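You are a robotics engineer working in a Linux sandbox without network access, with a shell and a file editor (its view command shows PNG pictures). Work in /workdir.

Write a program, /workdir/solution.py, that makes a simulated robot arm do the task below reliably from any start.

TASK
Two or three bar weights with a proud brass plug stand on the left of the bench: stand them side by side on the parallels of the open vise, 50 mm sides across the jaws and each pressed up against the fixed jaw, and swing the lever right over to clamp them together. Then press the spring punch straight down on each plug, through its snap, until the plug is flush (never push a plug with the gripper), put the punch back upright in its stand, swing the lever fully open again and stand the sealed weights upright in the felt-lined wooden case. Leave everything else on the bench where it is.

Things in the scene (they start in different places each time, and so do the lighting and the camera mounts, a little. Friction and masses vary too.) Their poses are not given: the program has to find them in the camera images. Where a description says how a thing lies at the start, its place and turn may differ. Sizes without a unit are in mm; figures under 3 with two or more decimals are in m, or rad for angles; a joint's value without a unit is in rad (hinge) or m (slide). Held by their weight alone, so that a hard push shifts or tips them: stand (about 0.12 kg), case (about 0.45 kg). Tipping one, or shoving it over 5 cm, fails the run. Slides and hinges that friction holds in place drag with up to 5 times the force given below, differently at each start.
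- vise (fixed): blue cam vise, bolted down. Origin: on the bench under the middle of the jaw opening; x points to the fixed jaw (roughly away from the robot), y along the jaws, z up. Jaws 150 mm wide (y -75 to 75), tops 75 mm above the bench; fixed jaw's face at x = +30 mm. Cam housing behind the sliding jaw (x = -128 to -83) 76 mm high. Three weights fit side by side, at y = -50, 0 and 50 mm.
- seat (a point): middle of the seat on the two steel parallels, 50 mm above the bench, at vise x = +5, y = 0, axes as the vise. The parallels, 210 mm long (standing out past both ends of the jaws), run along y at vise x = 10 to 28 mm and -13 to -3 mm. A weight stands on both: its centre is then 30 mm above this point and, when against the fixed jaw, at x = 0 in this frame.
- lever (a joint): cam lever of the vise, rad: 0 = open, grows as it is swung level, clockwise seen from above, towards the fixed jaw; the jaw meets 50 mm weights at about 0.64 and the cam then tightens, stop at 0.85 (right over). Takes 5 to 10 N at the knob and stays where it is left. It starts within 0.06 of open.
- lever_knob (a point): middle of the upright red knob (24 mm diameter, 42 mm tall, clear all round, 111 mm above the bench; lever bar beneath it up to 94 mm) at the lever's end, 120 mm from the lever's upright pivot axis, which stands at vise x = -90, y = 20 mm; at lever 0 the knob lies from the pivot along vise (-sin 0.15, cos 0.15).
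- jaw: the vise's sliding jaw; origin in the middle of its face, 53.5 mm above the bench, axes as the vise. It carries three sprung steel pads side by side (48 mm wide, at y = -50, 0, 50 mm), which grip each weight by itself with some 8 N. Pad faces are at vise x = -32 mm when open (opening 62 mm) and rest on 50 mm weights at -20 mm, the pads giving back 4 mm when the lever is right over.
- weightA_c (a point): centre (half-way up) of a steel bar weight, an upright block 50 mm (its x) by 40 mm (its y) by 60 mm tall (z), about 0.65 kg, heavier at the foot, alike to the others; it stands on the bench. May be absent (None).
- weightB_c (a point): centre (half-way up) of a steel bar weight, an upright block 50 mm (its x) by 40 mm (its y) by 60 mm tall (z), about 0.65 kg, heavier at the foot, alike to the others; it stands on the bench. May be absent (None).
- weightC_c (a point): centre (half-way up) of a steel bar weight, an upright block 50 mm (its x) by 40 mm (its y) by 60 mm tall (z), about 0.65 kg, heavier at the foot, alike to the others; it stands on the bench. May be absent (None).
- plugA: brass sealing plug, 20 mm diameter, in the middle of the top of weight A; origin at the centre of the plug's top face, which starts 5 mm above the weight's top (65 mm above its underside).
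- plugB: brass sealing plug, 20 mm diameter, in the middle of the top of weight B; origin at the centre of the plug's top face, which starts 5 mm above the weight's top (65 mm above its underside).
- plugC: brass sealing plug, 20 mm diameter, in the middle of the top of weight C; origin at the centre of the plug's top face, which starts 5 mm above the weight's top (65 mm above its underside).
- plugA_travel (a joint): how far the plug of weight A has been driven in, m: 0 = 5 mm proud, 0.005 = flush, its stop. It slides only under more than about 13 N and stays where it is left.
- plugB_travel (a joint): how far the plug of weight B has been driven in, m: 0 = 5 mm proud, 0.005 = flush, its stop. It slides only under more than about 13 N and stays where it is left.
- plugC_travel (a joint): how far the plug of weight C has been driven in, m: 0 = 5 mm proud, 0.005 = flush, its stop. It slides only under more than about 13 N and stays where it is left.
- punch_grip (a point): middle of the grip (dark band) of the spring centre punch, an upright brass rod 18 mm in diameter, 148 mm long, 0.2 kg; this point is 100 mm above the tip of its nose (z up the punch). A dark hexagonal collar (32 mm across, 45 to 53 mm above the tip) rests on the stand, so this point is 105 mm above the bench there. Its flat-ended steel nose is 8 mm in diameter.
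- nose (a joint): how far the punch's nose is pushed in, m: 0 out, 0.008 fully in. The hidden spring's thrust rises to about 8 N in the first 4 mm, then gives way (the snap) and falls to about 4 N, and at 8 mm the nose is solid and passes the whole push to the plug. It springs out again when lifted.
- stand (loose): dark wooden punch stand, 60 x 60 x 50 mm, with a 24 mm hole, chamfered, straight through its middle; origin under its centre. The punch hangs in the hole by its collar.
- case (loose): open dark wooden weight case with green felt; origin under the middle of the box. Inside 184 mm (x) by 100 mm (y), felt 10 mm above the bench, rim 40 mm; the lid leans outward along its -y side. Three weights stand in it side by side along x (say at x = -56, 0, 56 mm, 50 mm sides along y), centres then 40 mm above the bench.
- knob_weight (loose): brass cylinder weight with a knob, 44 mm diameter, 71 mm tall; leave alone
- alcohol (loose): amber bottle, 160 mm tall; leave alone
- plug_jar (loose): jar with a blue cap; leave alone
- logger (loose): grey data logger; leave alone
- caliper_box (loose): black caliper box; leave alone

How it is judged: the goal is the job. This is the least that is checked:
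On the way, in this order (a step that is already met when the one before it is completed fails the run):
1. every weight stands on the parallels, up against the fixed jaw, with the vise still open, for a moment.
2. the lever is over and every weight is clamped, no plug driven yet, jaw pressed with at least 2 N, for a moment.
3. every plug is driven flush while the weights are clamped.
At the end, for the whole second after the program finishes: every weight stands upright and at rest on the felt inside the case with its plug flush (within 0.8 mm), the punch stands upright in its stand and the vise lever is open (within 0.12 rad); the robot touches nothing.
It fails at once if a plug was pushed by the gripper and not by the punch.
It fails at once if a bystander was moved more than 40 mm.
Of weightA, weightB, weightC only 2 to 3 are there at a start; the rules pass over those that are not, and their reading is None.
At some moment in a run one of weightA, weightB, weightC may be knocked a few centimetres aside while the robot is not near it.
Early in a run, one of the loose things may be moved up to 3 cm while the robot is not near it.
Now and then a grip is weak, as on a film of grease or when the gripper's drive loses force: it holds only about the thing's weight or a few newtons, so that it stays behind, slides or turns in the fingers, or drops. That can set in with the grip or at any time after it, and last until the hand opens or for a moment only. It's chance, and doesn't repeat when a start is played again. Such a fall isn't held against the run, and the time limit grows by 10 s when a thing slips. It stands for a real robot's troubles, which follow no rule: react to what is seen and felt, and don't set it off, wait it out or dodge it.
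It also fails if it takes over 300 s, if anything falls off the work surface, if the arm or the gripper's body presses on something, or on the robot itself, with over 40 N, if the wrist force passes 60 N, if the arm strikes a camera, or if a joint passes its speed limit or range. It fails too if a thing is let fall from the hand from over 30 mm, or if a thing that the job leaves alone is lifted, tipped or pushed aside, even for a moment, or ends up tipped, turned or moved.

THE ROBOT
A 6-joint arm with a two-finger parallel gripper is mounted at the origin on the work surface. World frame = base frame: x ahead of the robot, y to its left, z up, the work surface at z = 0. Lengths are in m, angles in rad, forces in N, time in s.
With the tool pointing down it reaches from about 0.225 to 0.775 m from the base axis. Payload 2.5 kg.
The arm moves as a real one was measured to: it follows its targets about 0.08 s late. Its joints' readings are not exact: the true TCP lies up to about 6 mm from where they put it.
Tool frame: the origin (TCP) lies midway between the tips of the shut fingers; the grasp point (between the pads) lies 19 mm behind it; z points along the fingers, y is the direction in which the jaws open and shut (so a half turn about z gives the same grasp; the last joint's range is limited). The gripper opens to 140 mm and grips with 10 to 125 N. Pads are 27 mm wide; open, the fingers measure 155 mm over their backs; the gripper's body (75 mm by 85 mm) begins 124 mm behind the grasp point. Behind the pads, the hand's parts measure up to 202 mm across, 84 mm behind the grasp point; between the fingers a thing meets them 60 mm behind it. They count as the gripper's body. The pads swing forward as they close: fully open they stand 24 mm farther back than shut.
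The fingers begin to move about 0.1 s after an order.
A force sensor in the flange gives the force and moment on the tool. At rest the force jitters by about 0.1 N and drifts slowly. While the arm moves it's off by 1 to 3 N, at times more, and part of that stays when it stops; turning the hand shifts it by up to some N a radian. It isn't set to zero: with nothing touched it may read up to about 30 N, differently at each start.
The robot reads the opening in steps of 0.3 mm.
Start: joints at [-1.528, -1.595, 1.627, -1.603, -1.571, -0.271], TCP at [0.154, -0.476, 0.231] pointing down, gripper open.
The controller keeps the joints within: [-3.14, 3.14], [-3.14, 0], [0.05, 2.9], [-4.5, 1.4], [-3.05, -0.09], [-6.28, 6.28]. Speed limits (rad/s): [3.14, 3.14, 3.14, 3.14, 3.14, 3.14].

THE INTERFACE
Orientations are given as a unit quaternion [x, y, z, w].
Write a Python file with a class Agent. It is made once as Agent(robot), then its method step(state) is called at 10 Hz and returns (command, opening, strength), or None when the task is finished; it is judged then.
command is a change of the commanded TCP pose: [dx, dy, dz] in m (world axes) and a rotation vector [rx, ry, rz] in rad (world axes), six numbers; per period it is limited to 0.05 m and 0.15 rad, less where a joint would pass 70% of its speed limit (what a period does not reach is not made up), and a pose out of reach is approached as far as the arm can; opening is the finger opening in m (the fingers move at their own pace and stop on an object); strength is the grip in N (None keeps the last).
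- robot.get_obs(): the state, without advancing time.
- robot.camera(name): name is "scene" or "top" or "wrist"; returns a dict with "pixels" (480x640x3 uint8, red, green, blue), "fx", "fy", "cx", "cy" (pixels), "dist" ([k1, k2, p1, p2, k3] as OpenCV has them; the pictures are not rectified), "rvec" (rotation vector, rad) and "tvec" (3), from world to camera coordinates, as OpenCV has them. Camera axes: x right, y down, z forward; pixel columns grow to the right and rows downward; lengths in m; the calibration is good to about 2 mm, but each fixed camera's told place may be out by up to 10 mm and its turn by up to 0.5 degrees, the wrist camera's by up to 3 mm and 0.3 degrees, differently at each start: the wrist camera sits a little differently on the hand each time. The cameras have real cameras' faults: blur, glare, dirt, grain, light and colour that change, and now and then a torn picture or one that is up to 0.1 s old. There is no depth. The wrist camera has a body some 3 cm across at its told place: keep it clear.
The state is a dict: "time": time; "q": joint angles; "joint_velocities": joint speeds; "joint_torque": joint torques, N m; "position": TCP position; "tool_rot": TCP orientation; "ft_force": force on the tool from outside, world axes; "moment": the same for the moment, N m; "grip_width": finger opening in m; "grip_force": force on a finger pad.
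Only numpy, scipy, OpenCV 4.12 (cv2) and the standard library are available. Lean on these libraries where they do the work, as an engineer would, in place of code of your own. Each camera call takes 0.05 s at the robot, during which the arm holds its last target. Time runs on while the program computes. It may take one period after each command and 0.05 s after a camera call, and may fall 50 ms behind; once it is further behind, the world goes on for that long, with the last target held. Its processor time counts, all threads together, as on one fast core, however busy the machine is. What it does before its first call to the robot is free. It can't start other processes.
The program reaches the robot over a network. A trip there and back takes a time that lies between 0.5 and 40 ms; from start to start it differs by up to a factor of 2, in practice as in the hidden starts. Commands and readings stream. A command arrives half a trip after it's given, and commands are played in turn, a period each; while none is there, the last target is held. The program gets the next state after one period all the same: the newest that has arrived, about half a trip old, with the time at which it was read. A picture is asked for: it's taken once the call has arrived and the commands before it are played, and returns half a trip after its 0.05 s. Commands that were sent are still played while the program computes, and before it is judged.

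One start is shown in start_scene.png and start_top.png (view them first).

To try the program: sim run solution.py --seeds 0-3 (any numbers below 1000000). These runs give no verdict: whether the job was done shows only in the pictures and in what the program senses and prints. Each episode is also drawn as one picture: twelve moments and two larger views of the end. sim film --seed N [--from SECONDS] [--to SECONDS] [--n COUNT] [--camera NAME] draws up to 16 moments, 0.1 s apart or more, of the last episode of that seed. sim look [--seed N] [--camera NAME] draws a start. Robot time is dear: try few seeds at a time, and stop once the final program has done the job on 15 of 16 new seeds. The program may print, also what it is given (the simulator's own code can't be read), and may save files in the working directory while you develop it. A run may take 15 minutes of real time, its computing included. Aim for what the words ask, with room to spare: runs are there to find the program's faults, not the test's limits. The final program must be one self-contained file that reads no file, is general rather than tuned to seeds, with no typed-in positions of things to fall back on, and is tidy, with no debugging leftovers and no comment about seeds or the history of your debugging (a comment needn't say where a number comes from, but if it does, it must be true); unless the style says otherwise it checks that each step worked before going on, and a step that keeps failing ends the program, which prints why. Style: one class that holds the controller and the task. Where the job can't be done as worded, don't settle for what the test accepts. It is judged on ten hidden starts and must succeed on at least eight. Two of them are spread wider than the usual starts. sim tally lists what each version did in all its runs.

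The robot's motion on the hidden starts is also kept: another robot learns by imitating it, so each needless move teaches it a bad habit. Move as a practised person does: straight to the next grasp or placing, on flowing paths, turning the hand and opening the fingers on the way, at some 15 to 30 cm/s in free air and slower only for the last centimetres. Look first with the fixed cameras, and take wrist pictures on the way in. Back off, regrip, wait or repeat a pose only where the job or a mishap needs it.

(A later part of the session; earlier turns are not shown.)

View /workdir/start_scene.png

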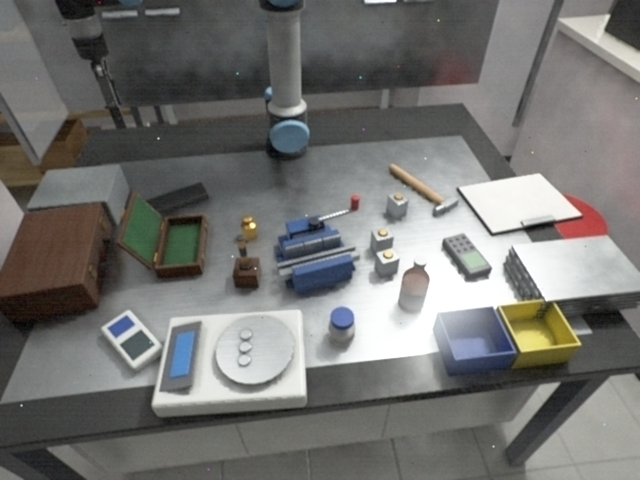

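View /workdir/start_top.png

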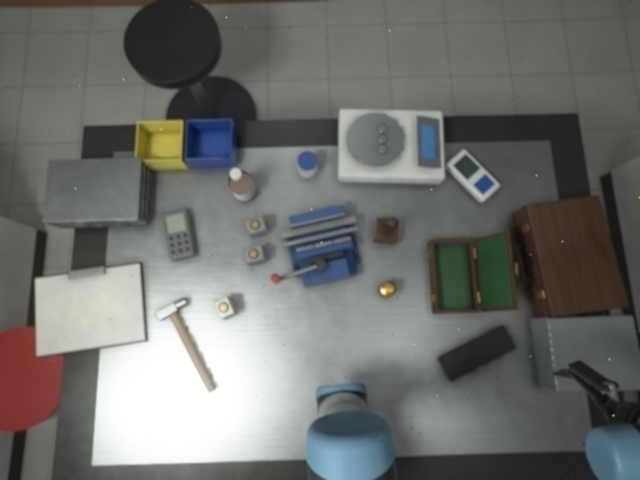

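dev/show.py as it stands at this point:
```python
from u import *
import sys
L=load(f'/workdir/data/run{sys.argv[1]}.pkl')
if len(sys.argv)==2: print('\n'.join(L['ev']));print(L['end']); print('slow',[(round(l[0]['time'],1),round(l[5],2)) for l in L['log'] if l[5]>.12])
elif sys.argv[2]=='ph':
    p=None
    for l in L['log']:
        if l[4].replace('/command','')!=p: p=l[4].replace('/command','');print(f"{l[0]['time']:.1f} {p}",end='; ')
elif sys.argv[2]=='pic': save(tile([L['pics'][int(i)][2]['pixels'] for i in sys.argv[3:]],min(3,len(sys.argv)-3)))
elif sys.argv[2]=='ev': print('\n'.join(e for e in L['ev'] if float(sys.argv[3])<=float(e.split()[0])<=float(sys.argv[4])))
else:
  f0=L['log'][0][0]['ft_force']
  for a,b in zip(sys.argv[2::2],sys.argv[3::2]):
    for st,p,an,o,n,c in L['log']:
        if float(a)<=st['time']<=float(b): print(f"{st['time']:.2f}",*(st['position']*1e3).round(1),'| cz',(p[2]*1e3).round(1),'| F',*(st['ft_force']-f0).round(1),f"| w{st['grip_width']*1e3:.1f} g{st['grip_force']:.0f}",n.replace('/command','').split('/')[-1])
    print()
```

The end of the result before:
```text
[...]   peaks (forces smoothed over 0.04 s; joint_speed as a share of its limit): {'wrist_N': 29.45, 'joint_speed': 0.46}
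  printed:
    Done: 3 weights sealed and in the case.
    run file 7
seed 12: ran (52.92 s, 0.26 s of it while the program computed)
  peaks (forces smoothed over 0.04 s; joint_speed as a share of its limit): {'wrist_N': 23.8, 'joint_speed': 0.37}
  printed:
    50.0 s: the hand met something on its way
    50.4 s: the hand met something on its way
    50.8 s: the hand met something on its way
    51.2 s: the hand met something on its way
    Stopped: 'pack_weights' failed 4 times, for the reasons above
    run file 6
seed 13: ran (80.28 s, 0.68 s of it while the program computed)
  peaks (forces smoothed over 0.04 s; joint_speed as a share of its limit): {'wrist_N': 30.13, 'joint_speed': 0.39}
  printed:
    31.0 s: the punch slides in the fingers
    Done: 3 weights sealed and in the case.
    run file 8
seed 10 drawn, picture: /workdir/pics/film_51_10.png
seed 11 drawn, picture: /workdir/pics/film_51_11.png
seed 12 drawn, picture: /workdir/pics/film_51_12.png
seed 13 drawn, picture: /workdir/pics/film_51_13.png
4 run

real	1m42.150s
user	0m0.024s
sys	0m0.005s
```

```bash
cd /workdir/dev; python3 show.py 6 ev 22 51; python3 show.py 6 48.8 50.4; python3 show.py 8 ev 28 81 | grep -v -e grasp -e knob; python3 show.py 8 30.2 33;  python3 show.py 8 ph | sed 's/attempt\/[a-z_]*\///g'
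```

View /workdir/pics/film_51_12.png

View /workdir/pics/film_51_13.png

```text
24.3 fit 16 wrist vise 0.38 0.91 [ 0.6154  0.0321  0.     -0.1139] [0.5 0.3 0.  0. ]
24.3 fit 16 wrist weight 0.60 1.00 [ 0.6135 -0.0189  0.05   -0.1361] [  2.    0.3   0.  -32. ]
24.3 fit 16 wrist weight 0.77 1.00 [ 0.6182  0.0301  0.05   -0.1177] [  0.   -0.7   0.  -13.6]
24.3 fit 16 wrist weight 0.68 0.95 [ 0.6255  0.0803  0.05   -0.1047] [ 1.  -0.7  0.   9.2]
24.9 fit 17 wrist knob 0.62 1.00 [0.5273 0.1847 0.     0.    ] [-4.   2.9  0.   0. ]
29.8 fit 18 wrist stand 0.48 1.00 [ 0.6583 -0.1407  0.     -0.3829] [ 1.4 -1.8  0.  28.8]
31.5 pslide 20 0.0 0.9988444 0.9988444 0
32.5 pslide 21 0.0 0.99801636 0.99801636 0
35.2 pslide 22 0.0 0.9983923 0.9983923 0
37.7 pslide 23 0.0 0.9989199 0.9989199 0
40.9 pslide 24 0.0 0.99777025 0.99777025 0
43.9 brass -0.05
43.9 brass -0.01
43.9 brass -0.05
43.9 brass -0.01
43.9 brass -0.05
43.9 brass -0.01
44.1 fit 26 wrist knob 0.57 1.00 [0.615  0.1447 0.     0.    ] [0.  0.4 0.  0. ]
47.2 grasp [-1.6749  0.    ] 0.074 room 0.0102 cost -1.9
48.7 fit 27 wrist weight 0.70 1.00 [ 0.613  -0.0189  0.05   -0.0894] [ 1.6  0.3  0.  14.7]
48.7 fit 27 wrist knob 0.00 0.00 [0.5108 0.1692 0.     0.    ] [-12.6 -12.6   0.    0. ]
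48.7 grasp [-1.6602  0.    ] 0.074 room 0.0102 cost -2.0
49.8 fit 28 wrist plug 0.79 0.81 [ 0.6116 -0.0178  0.05   -0.0894] [-1.4  1.1  0.   0. ]
48.86 611.7 -19.3 148.8 | cz 124.1 | F -0.6 0.5 2.7 | w73.9 g0 follow
48.96 612.4 -19.1 137.7 | cz 109.6 | F -1.4 0.7 1.0 | w73.9 g0 follow
49.06 613.0 -18.9 123.0 | cz 93.9 | F -0.3 0.7 -0.2 | w73.9 g0 follow
49.16 613.1 -18.9 108.2 | cz 84.2 | F 0.2 0.6 0.7 | w73.9 g0 follow
49.26 612.8 -18.8 93.6 | cz 81.0 | F 0.1 -0.3 -0.0 | w73.9 g0 follow
49.36 612.7 -18.8 84.4 | cz 81.0 | F -0.8 1.6 -0.8 | w73.9 g0 grip
49.46 612.8 -18.8 81.2 | cz 81.0 | F -0.8 1.1 -0.3 | w73.9 g0 grip
49.56 612.9 -18.9 80.9 | cz 81.0 | F -0.8 1.1 -0.3 | w55.9 g0 grip
49.66 611.5 -18.8 81.1 | cz 81.0 | F -19.3 2.5 14.2 | w49.2 g29 grip
49.76 611.5 -18.8 81.1 | cz 84.5 | F -19.1 2.2 14.1 | w49.2 g29 travel
49.92 611.4 -18.8 81.4 | cz 81.0 | F -11.5 0.3 -4.4 | w49.2 g30 travel
50.02 611.5 -18.6 82.3 | cz 81.0 | F -10.6 1.9 -4.4 | w49.2 g31 pause
50.12 611.5 -18.5 81.1 | cz 81.0 | F -19.4 4.4 15.5 | w49.2 g33 pause
50.22 611.6 -18.5 81.1 | cz 84.5 | F -19.2 4.3 14.2 | w49.2 g33 travel
50.32 611.4 -18.5 81.4 | cz 81.0 | F -10.8 1.9 -4.9 | w49.2 g31 travel

29.2 fit 18 wrist stand 0.50 1.00 [ 0.5511 -0.1959  0.     -0.4116] [ 0.2 -3.   0.   0. ]
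31.0 pslide 20 0.03 -0.95930976 0.99596745 30
36.0 fit 21 wrist stand 0.50 0.95 [ 0.5513 -0.1957  0.     -0.3889] [ 0.2  0.2  0.  22.7]
37.8 pslide 23 0.0 0.9953309 0.9953309 0
39.3 pslide 24 0.0 0.99417245 0.9945396 1
41.9 pslide 25 0.0 0.9925956 0.9925956 0
44.5 pslide 26 0.0 0.98969287 0.99175173 1
48.2 pslide 27 0.0 0.99476355 0.9954472 1
51.5 brass -0.05
51.5 brass 0.01
51.5 brass -0.05
51.5 brass 0.01
51.5 brass -0.04
51.5 brass 0.01
56.4 fit 30 wrist weight 0.38 0.97 [ 0.647   0.0598  0.05   -1.6685] [    6.6    11.6     0.  -1585.4]
56.4 fit 30 wrist plug 0.81 1.00 [ 0.6409  0.0662  0.05   -0.0831] [ 0.5 18.   0.   0. ]
56.4 fit 30 wrist weight 0.71 0.98 [ 0.6406  0.0667  0.05   -0.093 ] [-0.3  0.5  0.  -9.9]
57.6 fit 31 wrist plug 0.75 0.84 [ 0.6406  0.0662  0.05   -0.093 ] [ 0.  -0.5  0.   0. ]
60.2 fit 32 wrist open case 0.35 0.51 [ 0.434  -0.376   0.      0.1336] [-1.1 -1.1  0.   8. ]
60.2 wslide 0.0 0.78 0.70 0.60 0.52 0.47 0.44 0.37 0.38 0.34 0.34
64.3 fit 33 wrist weight 0.71 0.94 [ 0.6444  0.1123  0.05   -0.0731] [ 2.9 13.1  0.   4.9]
64.3 fit 33 wrist bottle 0.00 0.00 [0.6633 0.2334 0.     0.    ] [-39. -39.   0.   0.]
65.5 fit 34 wrist plug 0.73 0.81 [ 0.6443  0.1123  0.05   -0.0731] [-0.1  0.   0.   0. ]
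68.2 fit 35 wrist open case 0.54 0.66 [ 0.4345 -0.3767  0.      0.1459] [ 0.5 -0.7  0.  12.3]
68.2 fit 35 wrist weight 0.83 1.00 [ 0.3765 -0.3796  0.01    1.6991] [-1.3 -1.2  0.  -5.2]
68.2 wslide 0.0 0.77 0.71 0.62 0.52 0.46 0.40 0.36 0.36 0.36 0.36
72.5 fit 36 wrist weight 0.60 1.00 [ 0.6496  0.1531  0.05   -0.0536] [ 0.9  2.7  0.  24.5]
72.5 fit 36 wrist bottle 0.00 0.07 [0.6789 0.2363 0.     0.    ] [-23.3 -36.1   0.    0. ]
73.6 fit 37 wrist plug 0.72 0.81 [ 0.6491  0.1532  0.05   -0.0536] [-0.5  0.1  0.   0. ]
76.4 fit 38 wrist open case 0.57 0.76 [ 0.435  -0.3779  0.      0.1505] [ 0.5 -1.2  0.   4.6]
76.4 fit 38 wrist weight 0.73 1.00 [ 0.3763 -0.3805  0.01    1.6834] [ -0.2  -0.8   0.  -15.8]
76.4 fit 38 wrist weight 0.83 1.00 [ 0.4331 -0.3725  0.01    1.7062] [ -0.7  -0.8   0.  -10.5]
76.4 wslide 0.0 0.79 0.73 0.65 0.53 0.48 0.42 0.39 0.38 0.34 0.33
78.7 fit 39 wrist weight 0.74 1.00 [ 0.376  -0.38    0.01    1.6785] [-0.3  0.5  0.  -4.9]
78.7 fit 39 wrist weight 0.81 1.00 [ 0.4329 -0.3721  0.01    1.7159] [-0.2  0.5  0.   9.7]
78.7 fit 39 wrist weight 0.73 1.00 [ 0.4893 -0.3642  0.01    1.7064] [ -0.3   0.3   0.  -14.8]
30.22 551.0 -195.8 86.3 | cz 86.0 | F 0.9 0.9 0.3 | w50.0 g0 grip
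30.32 551.1 -195.9 85.9 | cz 86.0 | F 1.0 1.0 0.6 | w31.7 g0 grip
30.42 551.2 -196.0 86.1 | cz 86.0 | F 1.3 1.1 1.7 | w16.1 g78 grip
30.52 551.2 -196.0 86.1 | cz 89.3 | F 1.2 1.0 1.9 | w16.1 g78 travel
30.68 551.0 -195.8 86.5 | cz 99.3 | F 0.7 1.0 -1.3 | w17.5 g17 travel
30.78 550.9 -195.7 90.6 | cz 115.9 | F 1.0 0.2 -2.4 | w17.5 g14 travel
30.88 550.9 -195.8 101.0 | cz 135.8 | F 1.0 1.2 -3.0 | w17.5 g11 travel
30.98 551.0 -195.8 117.6 | cz 135.8 | F 1.2 1.0 -2.1 | w17.5 g9 pause
31.16 551.4 -196.1 135.9 | cz 135.8 | F 1.0 1.3 -0.5 | w16.7 g14 pause
31.26 551.2 -196.0 135.9 | cz 133.8 | F 1.3 0.9 0.1 | w16.7 g14 follow
31.36 551.2 -196.0 135.5 | cz 128.2 | F 0.7 0.9 1.9 | w16.7 g14 follow
31.46 551.3 -196.0 133.1 | cz 125.0 | F 0.5 1.2 2.5 | w16.7 g15 follow
31.56 551.2 -196.0 128.4 | cz 123.5 | F 1.4 1.2 2.0 | w16.7 g17 touch
31.66 551.2 -196.0 125.2 | cz 122.0 | F 1.9 0.5 2.3 | w16.7 g18 touch
31.76 551.2 -196.0 123.5 | cz 120.5 | F 1.8 0.6 1.8 | w17.0 g14 touch
31.86 551.2 -196.0 122.0 | cz 119.0 | F 1.2 0.7 2.2 | w17.0 g14 touch
31.96 551.3 -196.0 120.5 | cz 117.5 | F 2.0 0.8 2.3 | w17.2 g14 touch
32.06 551.3 -196.0 119.1 | cz 116.0 | F 2.0 0.6 2.2 | w17.2 g14 touch
32.16 551.3 -196.0 117.6 | cz 114.5 | F 2.1 1.4 1.8 | w17.2 g14 touch
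32.26 551.3 -196.0 116.1 | cz 113.0 | F 2.4 0.7 2.3 | w17.2 g14 touch
32.36 551.3 -196.0 114.6 | cz 111.5 | F 2.4 1.8 2.2 | w17.2 g14 touch
32.46 551.3 -196.0 113.1 | cz 110.0 | F 2.0 1.4 1.6 | w17.2 g14 touch
32.56 551.3 -196.0 111.5 | cz 108.5 | F 2.5 1.5 2.1 | w17.2 g14 touch
32.66 551.3 -196.0 110.1 | cz 107.0 | F 1.9 0.8 1.6 | w17.2 g14 touch
32.76 551.3 -196.0 108.6 | cz 105.5 | F 1.3 1.1 2.2 | w17.2 g14 touch
32.86 551.4 -196.0 107.1 | cz 104.0 | F 2.8 1.3 2.0 | w17.2 g14 touch
32.96 551.3 -196.0 105.6 | cz 102.5 | F 1.9 1.0 2.7 | w17.2 g14 touch

0.0 load_weight/pick_weight/travel; 5.7 load_weight/pick_weight/approach/follow; 6.5 load_weight/pick_weight/grip; 6.9 load_weight/travel; 8.8 load_weight/approach/follow; 9.5 load_weight/touch; 10.5 load_weight/let_go/release; 10.7 load_weight/pick_weight/travel; 12.2 load_weight/pick_weight/approach/follow; 13.1 load_weight/pick_weight/grip; 13.5 load_weight/travel; 15.1 load_weight/approach/follow; 15.6 load_weight/touch; 16.0 load_weight/let_go/release; 16.2 load_weight/pick_weight/travel; 17.7 load_weight/pick_weight/approach/follow; 18.7 load_weight/pick_weight/grip; 19.1 load_weight/travel; 20.6 load_weight/approach/follow; 21.2 load_weight/touch; 22.2 load_weight/let_go/release; 22.4 swing_lever/travel; 23.8 swing_lever/approach/follow; 24.4 swing_lever/grip; 24.9 swing_lever; 26.9 swing_lever/let_go/release; 27.1 take_punch/travel; 29.2 take_punch/approach/follow; 30.1 take_punch/grip_punch/grip; 30.5 seal_plug/travel; 31.0 pause; 31.3 return_punch/approach/follow; 31.6 return_punch/touch; 35.0 return_punch/let_go/release; 35.2 take_punch/travel; 36.0 take_punch/approach/follow; 36.9 take_punch/grip_punch/grip; 37.3 seal_plug/travel; 39.3 seal_plug/move/follow; 39.6 seal_plug/press; 41.1 seal_plug/move/follow; 41.4 seal_plug/travel; 41.9 seal_plug/move/follow; 42.2 seal_plug/press; 43.7 seal_plug/move/follow; 44.0 seal_plug/travel; 44.5 seal_plug/move/follow; 44.8 seal_plug/press; 46.3 seal_plug/move/follow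; 46.6 return_punch/travel; 48.2 return_punch/approach/follow; 48.8 return_punch/touch; 49.2 return_punch/let_go/release; 49.4 swing_lever/travel; 51.9 swing_lever/approach/follow; 52.7 swing_lever/grip; 53.1 swing_lever; 54.7 swing_lever/let_go/release; 54.9 case_weight/pick_weight/travel; 56.4 case_weight/pick_weight/approach/follow; 57.2 case_weight/pick_weight/grip; 57.6 case_weight/travel; 60.2 case_weight/approach/follow; 61.0 case_weight/touch; 61.5 case_weight/let_go/release; 61.7 case_weight/pick_weight/travel; 64.3 case_weight/pick_weight/approach/follow; 65.1 case_weight/pick_weight/grip; 65.5 case_weight/travel; 68.2 case_weight/approach/follow; 69.1 case_weight/touch; 69.6 case_weight/let_go/release; 69.8 case_weight/pick_weight/travel; 72.5 case_weight/pick_weight/approach/follow; 73.2 case_weight/pick_weight/grip; 73.6 case_weight/travel; 76.4 case_weight/approach/follow; 77.3 case_weight/touch; 77.8 case_weight/let_go/release; 78.0 move/follow; 78.7 ;
```

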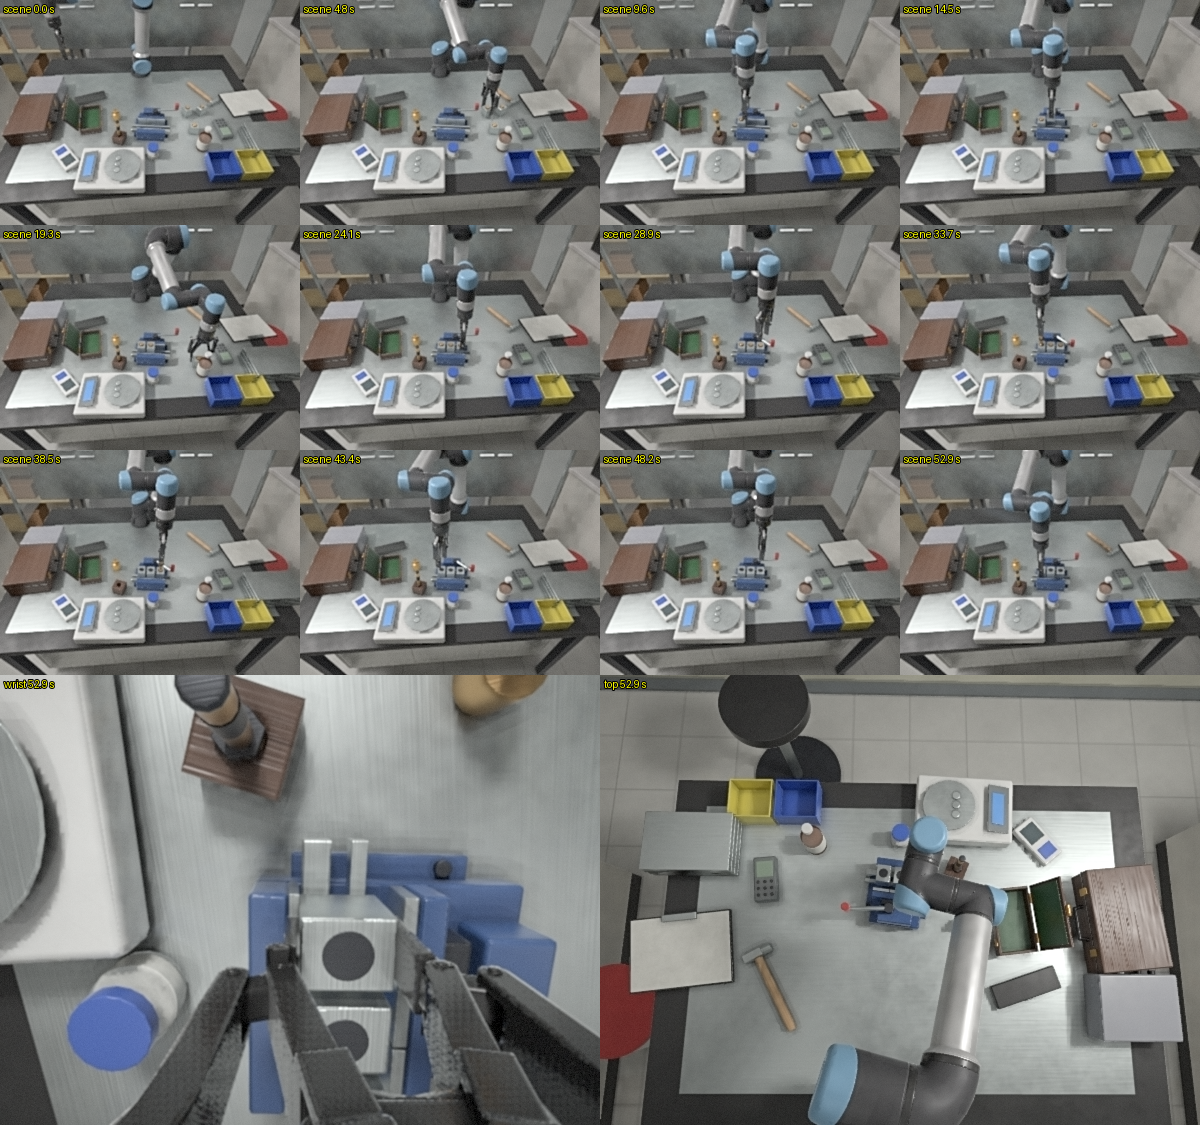

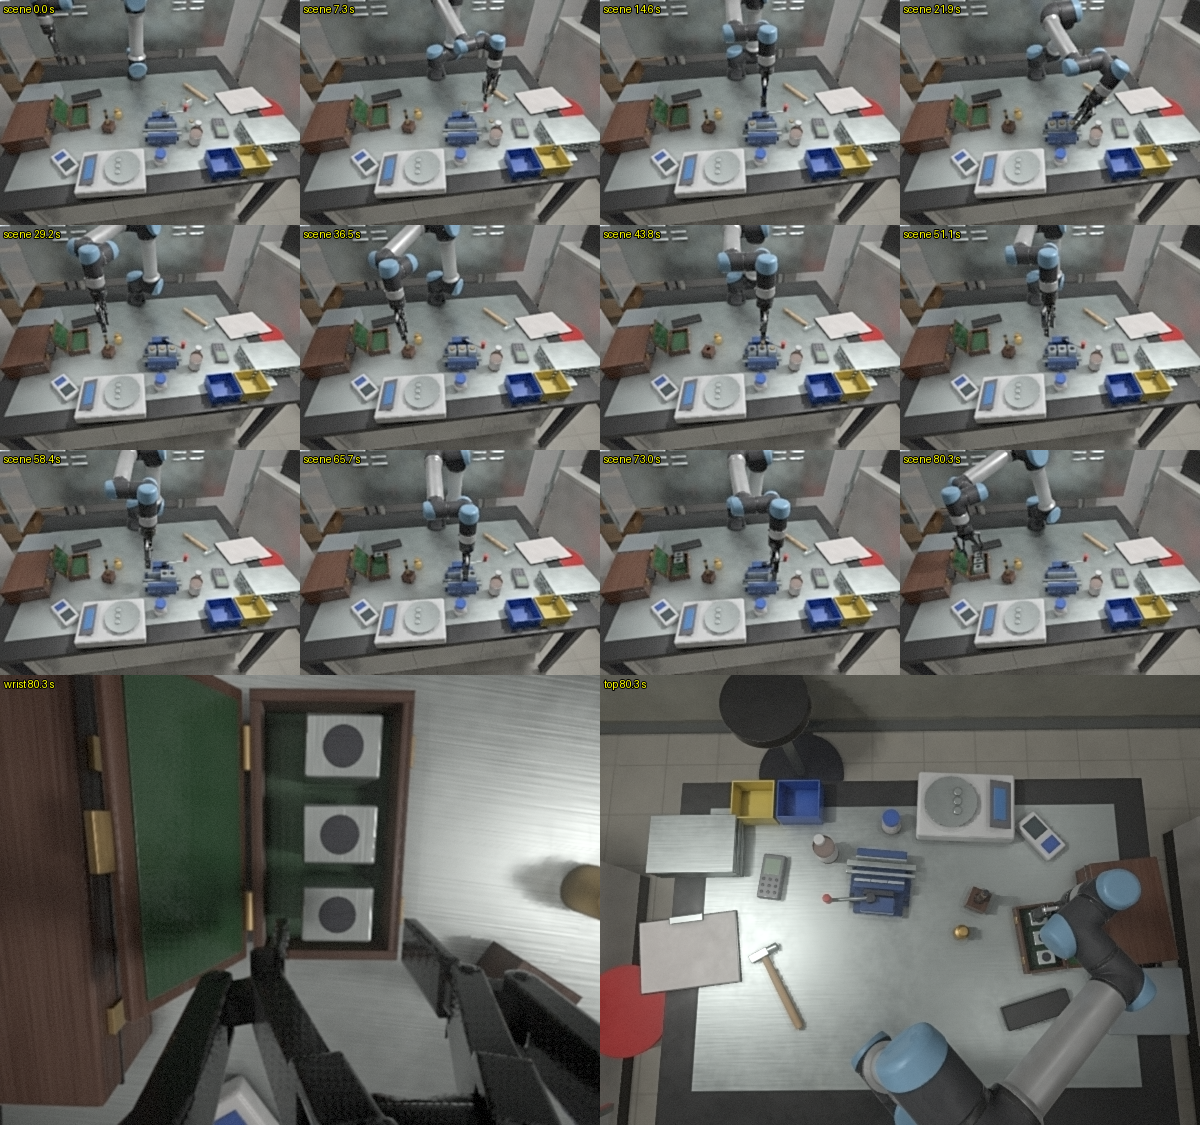

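```bash
cd /workdir/dev; python3 show.py 8 15.4 16.3 21.1 22.4 39.5 41.5| cut -c1-75; python3 show.py 7 ph | sed 's/attempt\/[a-z_]*\///g' | tr ';' '\n' | grep -A1 -e touch | tr '\n' ' '
```

```text
15.42 640.0 99.2 113.6 | cz 89.6 | F 1.4 2.0 -5.2 | w48.4 g43 follow
15.52 639.8 99.3 99.3 | cz 85.0 | F 0.5 2.0 -6.6 | w48.4 g43 follow
15.62 639.6 99.3 89.0 | cz 85.0 | F 0.7 0.5 -7.1 | w48.4 g43 touch
15.72 641.5 99.3 87.0 | cz 85.0 | F -2.6 2.6 22.1 | w48.4 g45 touch
15.82 642.7 99.2 87.1 | cz 83.5 | F -2.3 1.9 21.2 | w48.4 g45 touch
15.92 642.7 99.1 86.9 | cz 87.2 | F -3.8 2.4 26.8 | w48.4 g46 touch
16.02 642.9 99.1 87.1 | cz 87.2 | F 1.4 1.6 15.2 | w48.4 g45 release
16.12 642.0 99.1 87.5 | cz 87.2 | F 1.7 0.7 0.5 | w48.4 g43 release
16.22 641.6 99.2 87.3 | cz 90.5 | F 1.2 1.0 0.1 | w63.7 g0 travel

21.12 643.4 158.0 102.1 | cz 90.9 | F 0.8 2.7 -7.8 | w48.6 g31 follow
21.22 643.2 158.0 93.8 | cz 90.9 | F 1.7 3.4 -8.5 | w48.6 g31 touch
21.32 643.6 157.8 90.2 | cz 90.9 | F 1.7 3.1 -8.0 | w48.6 g31 touch
21.42 645.0 157.8 90.0 | cz 90.9 | F 1.2 2.5 -6.9 | w48.6 g31 touch
21.52 646.6 157.8 90.0 | cz 90.9 | F 1.1 2.5 -7.4 | w48.6 g31 touch
21.62 648.1 157.6 90.0 | cz 90.9 | F 0.9 2.6 -8.0 | w48.6 g31 touch
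21.72 649.1 157.6 89.9 | cz 90.9 | F -6.1 3.2 -6.4 | w48.6 g31 touch
21.82 649.2 157.6 89.5 | cz 89.4 | F -5.9 3.2 -6.3 | w48.6 g31 touch
21.92 648.8 157.6 89.6 | cz 87.9 | F 0.4 2.7 -6.8 | w48.6 g31 touch
22.02 648.7 157.6 88.4 | cz 86.4 | F 1.5 2.6 -7.1 | w48.6 g31 touch
22.12 648.8 157.5 87.0 | cz 87.3 | F -1.5 3.5 1.7 | w48.6 g32 touch
22.22 648.8 157.5 87.0 | cz 87.3 | F -2.8 3.6 4.8 | w48.6 g32 release
22.32 648.8 157.5 87.1 | cz 87.3 | F -1.0 2.9 -0.7 | w48.6 g32 release

39.52 640.4 48.2 215.7 | cz 201.0 | F 0.7 1.1 -1.6 | w16.1 g78 follow
39.62 640.2 48.2 206.1 | cz 198.0 | F 0.3 1.1 -3.1 | w16.1 g78 press
39.73 640.2 48.2 200.7 | cz 195.0 | F 0.7 1.4 -3.0 | w16.1 g78 press
39.83 640.2 48.2 197.5 | cz 192.0 | F 0.9 1.4 -1.6 | w16.1 g78 press
39.92 640.3 48.2 194.7 | cz 191.0 | F 0.7 1.1 2.2 | w16.1 g78 press
40.02 640.4 48.2 192.5 | cz 190.0 | F -0.5 1.3 7.1 | w16.1 g78 press
40.12 640.5 48.2 191.5 | cz 189.0 | F -0.4 1.6 7.4 | w16.1 g78 press
40.23 640.5 48.2 190.5 | cz 188.0 | F -0.4 2.1 6.8 | w16.1 g78 press
40.33 640.5 48.1 189.4 | cz 187.0 | F -0.1 1.0 5.6 | w16.1 g78 press
40.42 640.4 48.2 188.3 | cz 186.0 | F 0.2 0.7 4.3 | w16.1 g78 press
40.52 640.6 48.2 187.8 | cz 185.0 | F -2.0 0.8 12.1 | w16.4 g79 press
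40.62 640.6 48.2 187.0 | cz 184.0 | F -1.2 1.1 12.6 | w16.4 g79 press
40.73 640.6 48.1 186.0 | cz 183.0 | F -1.1 1.4 12.2 | w16.4 g79 press
40.83 640.6 48.1 185.1 | cz 182.0 | F -1.3 1.2 11.9 | w16.4 g79 press
40.92 640.6 48.1 184.0 | cz 181.0 | F -0.9 1.7 12.4 | w16.4 g79 press
41.02 640.6 48.1 183.0 | cz 180.0 | F -1.5 1.7 11.9 | w16.4 g79 press
41.12 640.9 48.1 182.6 | cz 182.5 | F -2.7 2.2 21.8 | w16.4 g80 follow
41.23 641.0 48.1 182.7 | cz 189.8 | F -1.9 1.8 16.9 | w16.4 g80 follow
41.33 640.5 48.2 184.2 | cz 200.0 | F 1.1 0.5 1.2 | w16.1 g78 follow
41.42 640.4 48.2 191.2 | cz 208.6 | F 0.6 1.4 -1.3 | w16.1 g78 travel

 7.9 load_weight/touch  8.9 load_weight/let_go/release --  14.5 load_weight/touch  15.5 load_weight/let_go/release --  22.6 load_weight/touch  23.6 load_weight/let_go/release --  42.5 return_punch/touch  42.9 return_punch/let_go/release --  53.8 case_weight/touch  54.3 case_weight/let_go/release --  60.8 case_weight/touch  61.2 case_weight/let_go/release --  68.0 case_weight/touch  68.4 case_weight/let_go/release
```

```bash
cd /workdir/dev; python3 show.py 8 12.9 15.4 10.1 10.6| cut -c1-75; python3 show.py 8 ev 10 25; python3 show.py 8 pic 8 9 11 12 15 16
```

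View /workdir/m.png

```text
12.98 430.3 149.4 43.6 | cz 31.0 | F 1.8 2.8 0.6 | w73.9 g0 follow
13.08 430.1 149.4 34.5 | cz 31.0 | F 1.0 1.1 0.6 | w73.9 g0 grip
13.18 430.2 149.4 31.3 | cz 31.0 | F 1.2 1.1 -0.2 | w73.9 g0 grip
13.28 430.3 149.5 31.0 | cz 31.0 | F 1.6 0.9 0.9 | w55.9 g0 grip
13.38 430.5 149.5 31.1 | cz 31.0 | F 1.4 1.3 2.8 | w48.9 g32 grip
13.48 430.5 149.5 31.1 | cz 34.1 | F 1.4 1.3 2.8 | w48.9 g32 travel
13.65 430.1 149.4 31.4 | cz 43.3 | F 1.1 1.4 -6.6 | w48.9 g31 travel
13.75 429.6 149.4 34.9 | cz 58.6 | F 2.0 2.4 -7.4 | w48.9 g31 travel
13.85 429.7 149.4 44.6 | cz 79.7 | F 2.8 1.5 -8.0 | w48.9 g31 travel
13.95 430.3 149.3 60.2 | cz 102.1 | F 0.8 2.0 -8.1 | w48.9 g31 travel
14.05 435.0 148.3 81.0 | cz 120.8 | F -1.3 2.9 -5.0 | w48.9 g31 travel
14.15 447.4 145.4 102.8 | cz 135.9 | F -0.0 2.9 -6.0 | w48.9 g31 travel
14.25 465.1 141.1 121.3 | cz 148.2 | F 1.1 1.5 -7.0 | w48.9 g31 travel
14.35 485.8 136.0 136.4 | cz 158.0 | F 2.3 1.8 -5.5 | w48.9 g31 travel
14.45 508.3 130.5 148.5 | cz 165.4 | F 1.4 1.0 -5.5 | w48.9 g31 travel
14.55 531.9 124.8 158.0 | cz 170.0 | F 2.7 2.6 -6.8 | w48.9 g31 travel
14.65 556.4 118.8 165.2 | cz 170.9 | F 0.7 1.0 -6.0 | w48.9 g31 travel
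14.75 581.4 112.7 169.4 | cz 166.5 | F -0.3 2.7 -4.4 | w48.9 g31 travel
14.85 605.6 106.7 169.7 | cz 157.3 | F 1.8 0.9 -5.4 | w48.9 g31 travel
14.95 624.7 102.0 164.7 | cz 146.0 | F 2.3 1.1 -3.8 | w48.4 g43 travel
15.05 635.7 99.2 155.4 | cz 131.6 | F 2.9 0.1 -4.9 | w48.4 g43 follow
15.22 639.7 98.5 142.6 | cz 115.2 | F 1.7 1.0 -2.2 | w48.4 g43 follow
15.32 640.0 98.8 129.6 | cz 100.6 | F 0.6 0.7 -4.8 | w48.4 g43 follow

10.12 640.3 48.3 83.5 | cz 83.5 | F -7.9 2.3 -7.2 | w48.9 g31 touch
10.22 640.0 48.3 83.7 | cz 82.0 | F 0.4 1.5 -6.8 | w48.9 g32 touch
10.32 639.9 48.3 82.6 | cz 80.5 | F 0.4 1.9 -7.2 | w48.9 g32 touch
10.42 640.0 48.3 81.9 | cz 82.2 | F -8.3 3.1 12.7 | w48.9 g33 touch
10.52 640.0 48.3 81.9 | cz 82.2 | F -8.7 2.8 12.3 | w48.9 g33 release

10.7 grasp [-1.3841  0.45  ] 0.074 room 0.0139 cost -0.3
10.7 grasp [-1.9308  0.    ] 0.074 room 0.0311 cost -1.7
10.7 grasp [-1.9308  0.    ] 0.074 room 0.0311 cost -1.7
12.2 fit 10 wrist weight 0.59 1.00 [ 0.4304  0.1495  0.     -0.3547] [-3.1  3.8  0.   5.3]
12.2 fit 10 wrist knob 0.00 0.00 [0.5352 0.2347 0.     0.    ] [-11. -11.   0.   0.]
12.2 fit 10 wrist weight 0.00 0.00 [ 0.5962  0.2618  0.     -1.4706] [  -11.9   -11.9     0.  -1657.2]
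12.2 grasp [-1.9255  0.    ] 0.074 room 0.0343 cost -1.9
13.5 fit 11 wrist plug 0.76 0.81 [ 0.4304  0.1495  0.     -0.3547] [0. 0. 0. 0.]
15.1 fit 12 wrist vise 0.42 0.67 [ 0.6404  0.0993  0.     -0.0781] [0.5 0.9 0.  5.1]
15.1 wslide 0.0 0.81 0.79 0.74 0.68 0.64 0.65 0.65 0.64 0.64 0.62
16.2 grasp [-1.3841  0.45  ] 0.074 room 0.0139 cost -0.3
16.2 grasp [-1.3841  0.45  ] 0.074 room 0.0139 cost -0.3
17.7 fit 13 wrist weight 0.42 1.00 [0.6023 0.2732 0.     0.1867] [-5.7 -0.5  0.   0. ]
17.7 fit 13 wrist knob 0.55 1.00 [0.5458 0.249  0.     0.    ] [-0.2  2.9  0.   0. ]
17.7 fit 13 wrist bottle 0.43 1.00 [0.7022 0.2724 0.     0.    ] [-4.1  6.9  0.   0. ]
17.7 grasp [-1.3841  0.45  ] 0.074 room 0.0155 cost -0.8
19.1 fit 14 wrist plug 0.81 1.00 [0.6027 0.2727 0.     0.1867] [ 0.4 -0.5  0.   0. ]
20.6 fit 15 wrist vise 0.41 0.72 [ 0.6394  0.101   0.     -0.0781] [-0.9  1.7  0.   0. ]
20.6 wslide 0.0 0.82 0.78 0.73 0.73 0.73 0.72 0.72 0.71 0.70 0.72
23.1 fit 16 wrist vise 0.34 0.91 [ 0.64    0.1024  0.     -0.0781] [0.5 1.4 0.  0. ]
23.1 fit 16 wrist weight 0.44 1.00 [ 0.6399  0.0474  0.05   -0.0988] [ -0.5  -0.8   0.  -15.7]
23.1 fit 16 wrist weight 0.64 1.00 [ 0.6414  0.0994  0.05   -0.083 ] [-0.2  0.2  0.  -5. ]
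23.1 fit 16 wrist weight 0.63 0.89 [ 0.6483  0.1509  0.05   -0.0733] [-0.3  0.5  0.   4.8]
23.8 fit 17 wrist knob 0.69 1.00 [0.5462 0.248  0.     0.    ] [1.1 0.2 0.  0. ]
```

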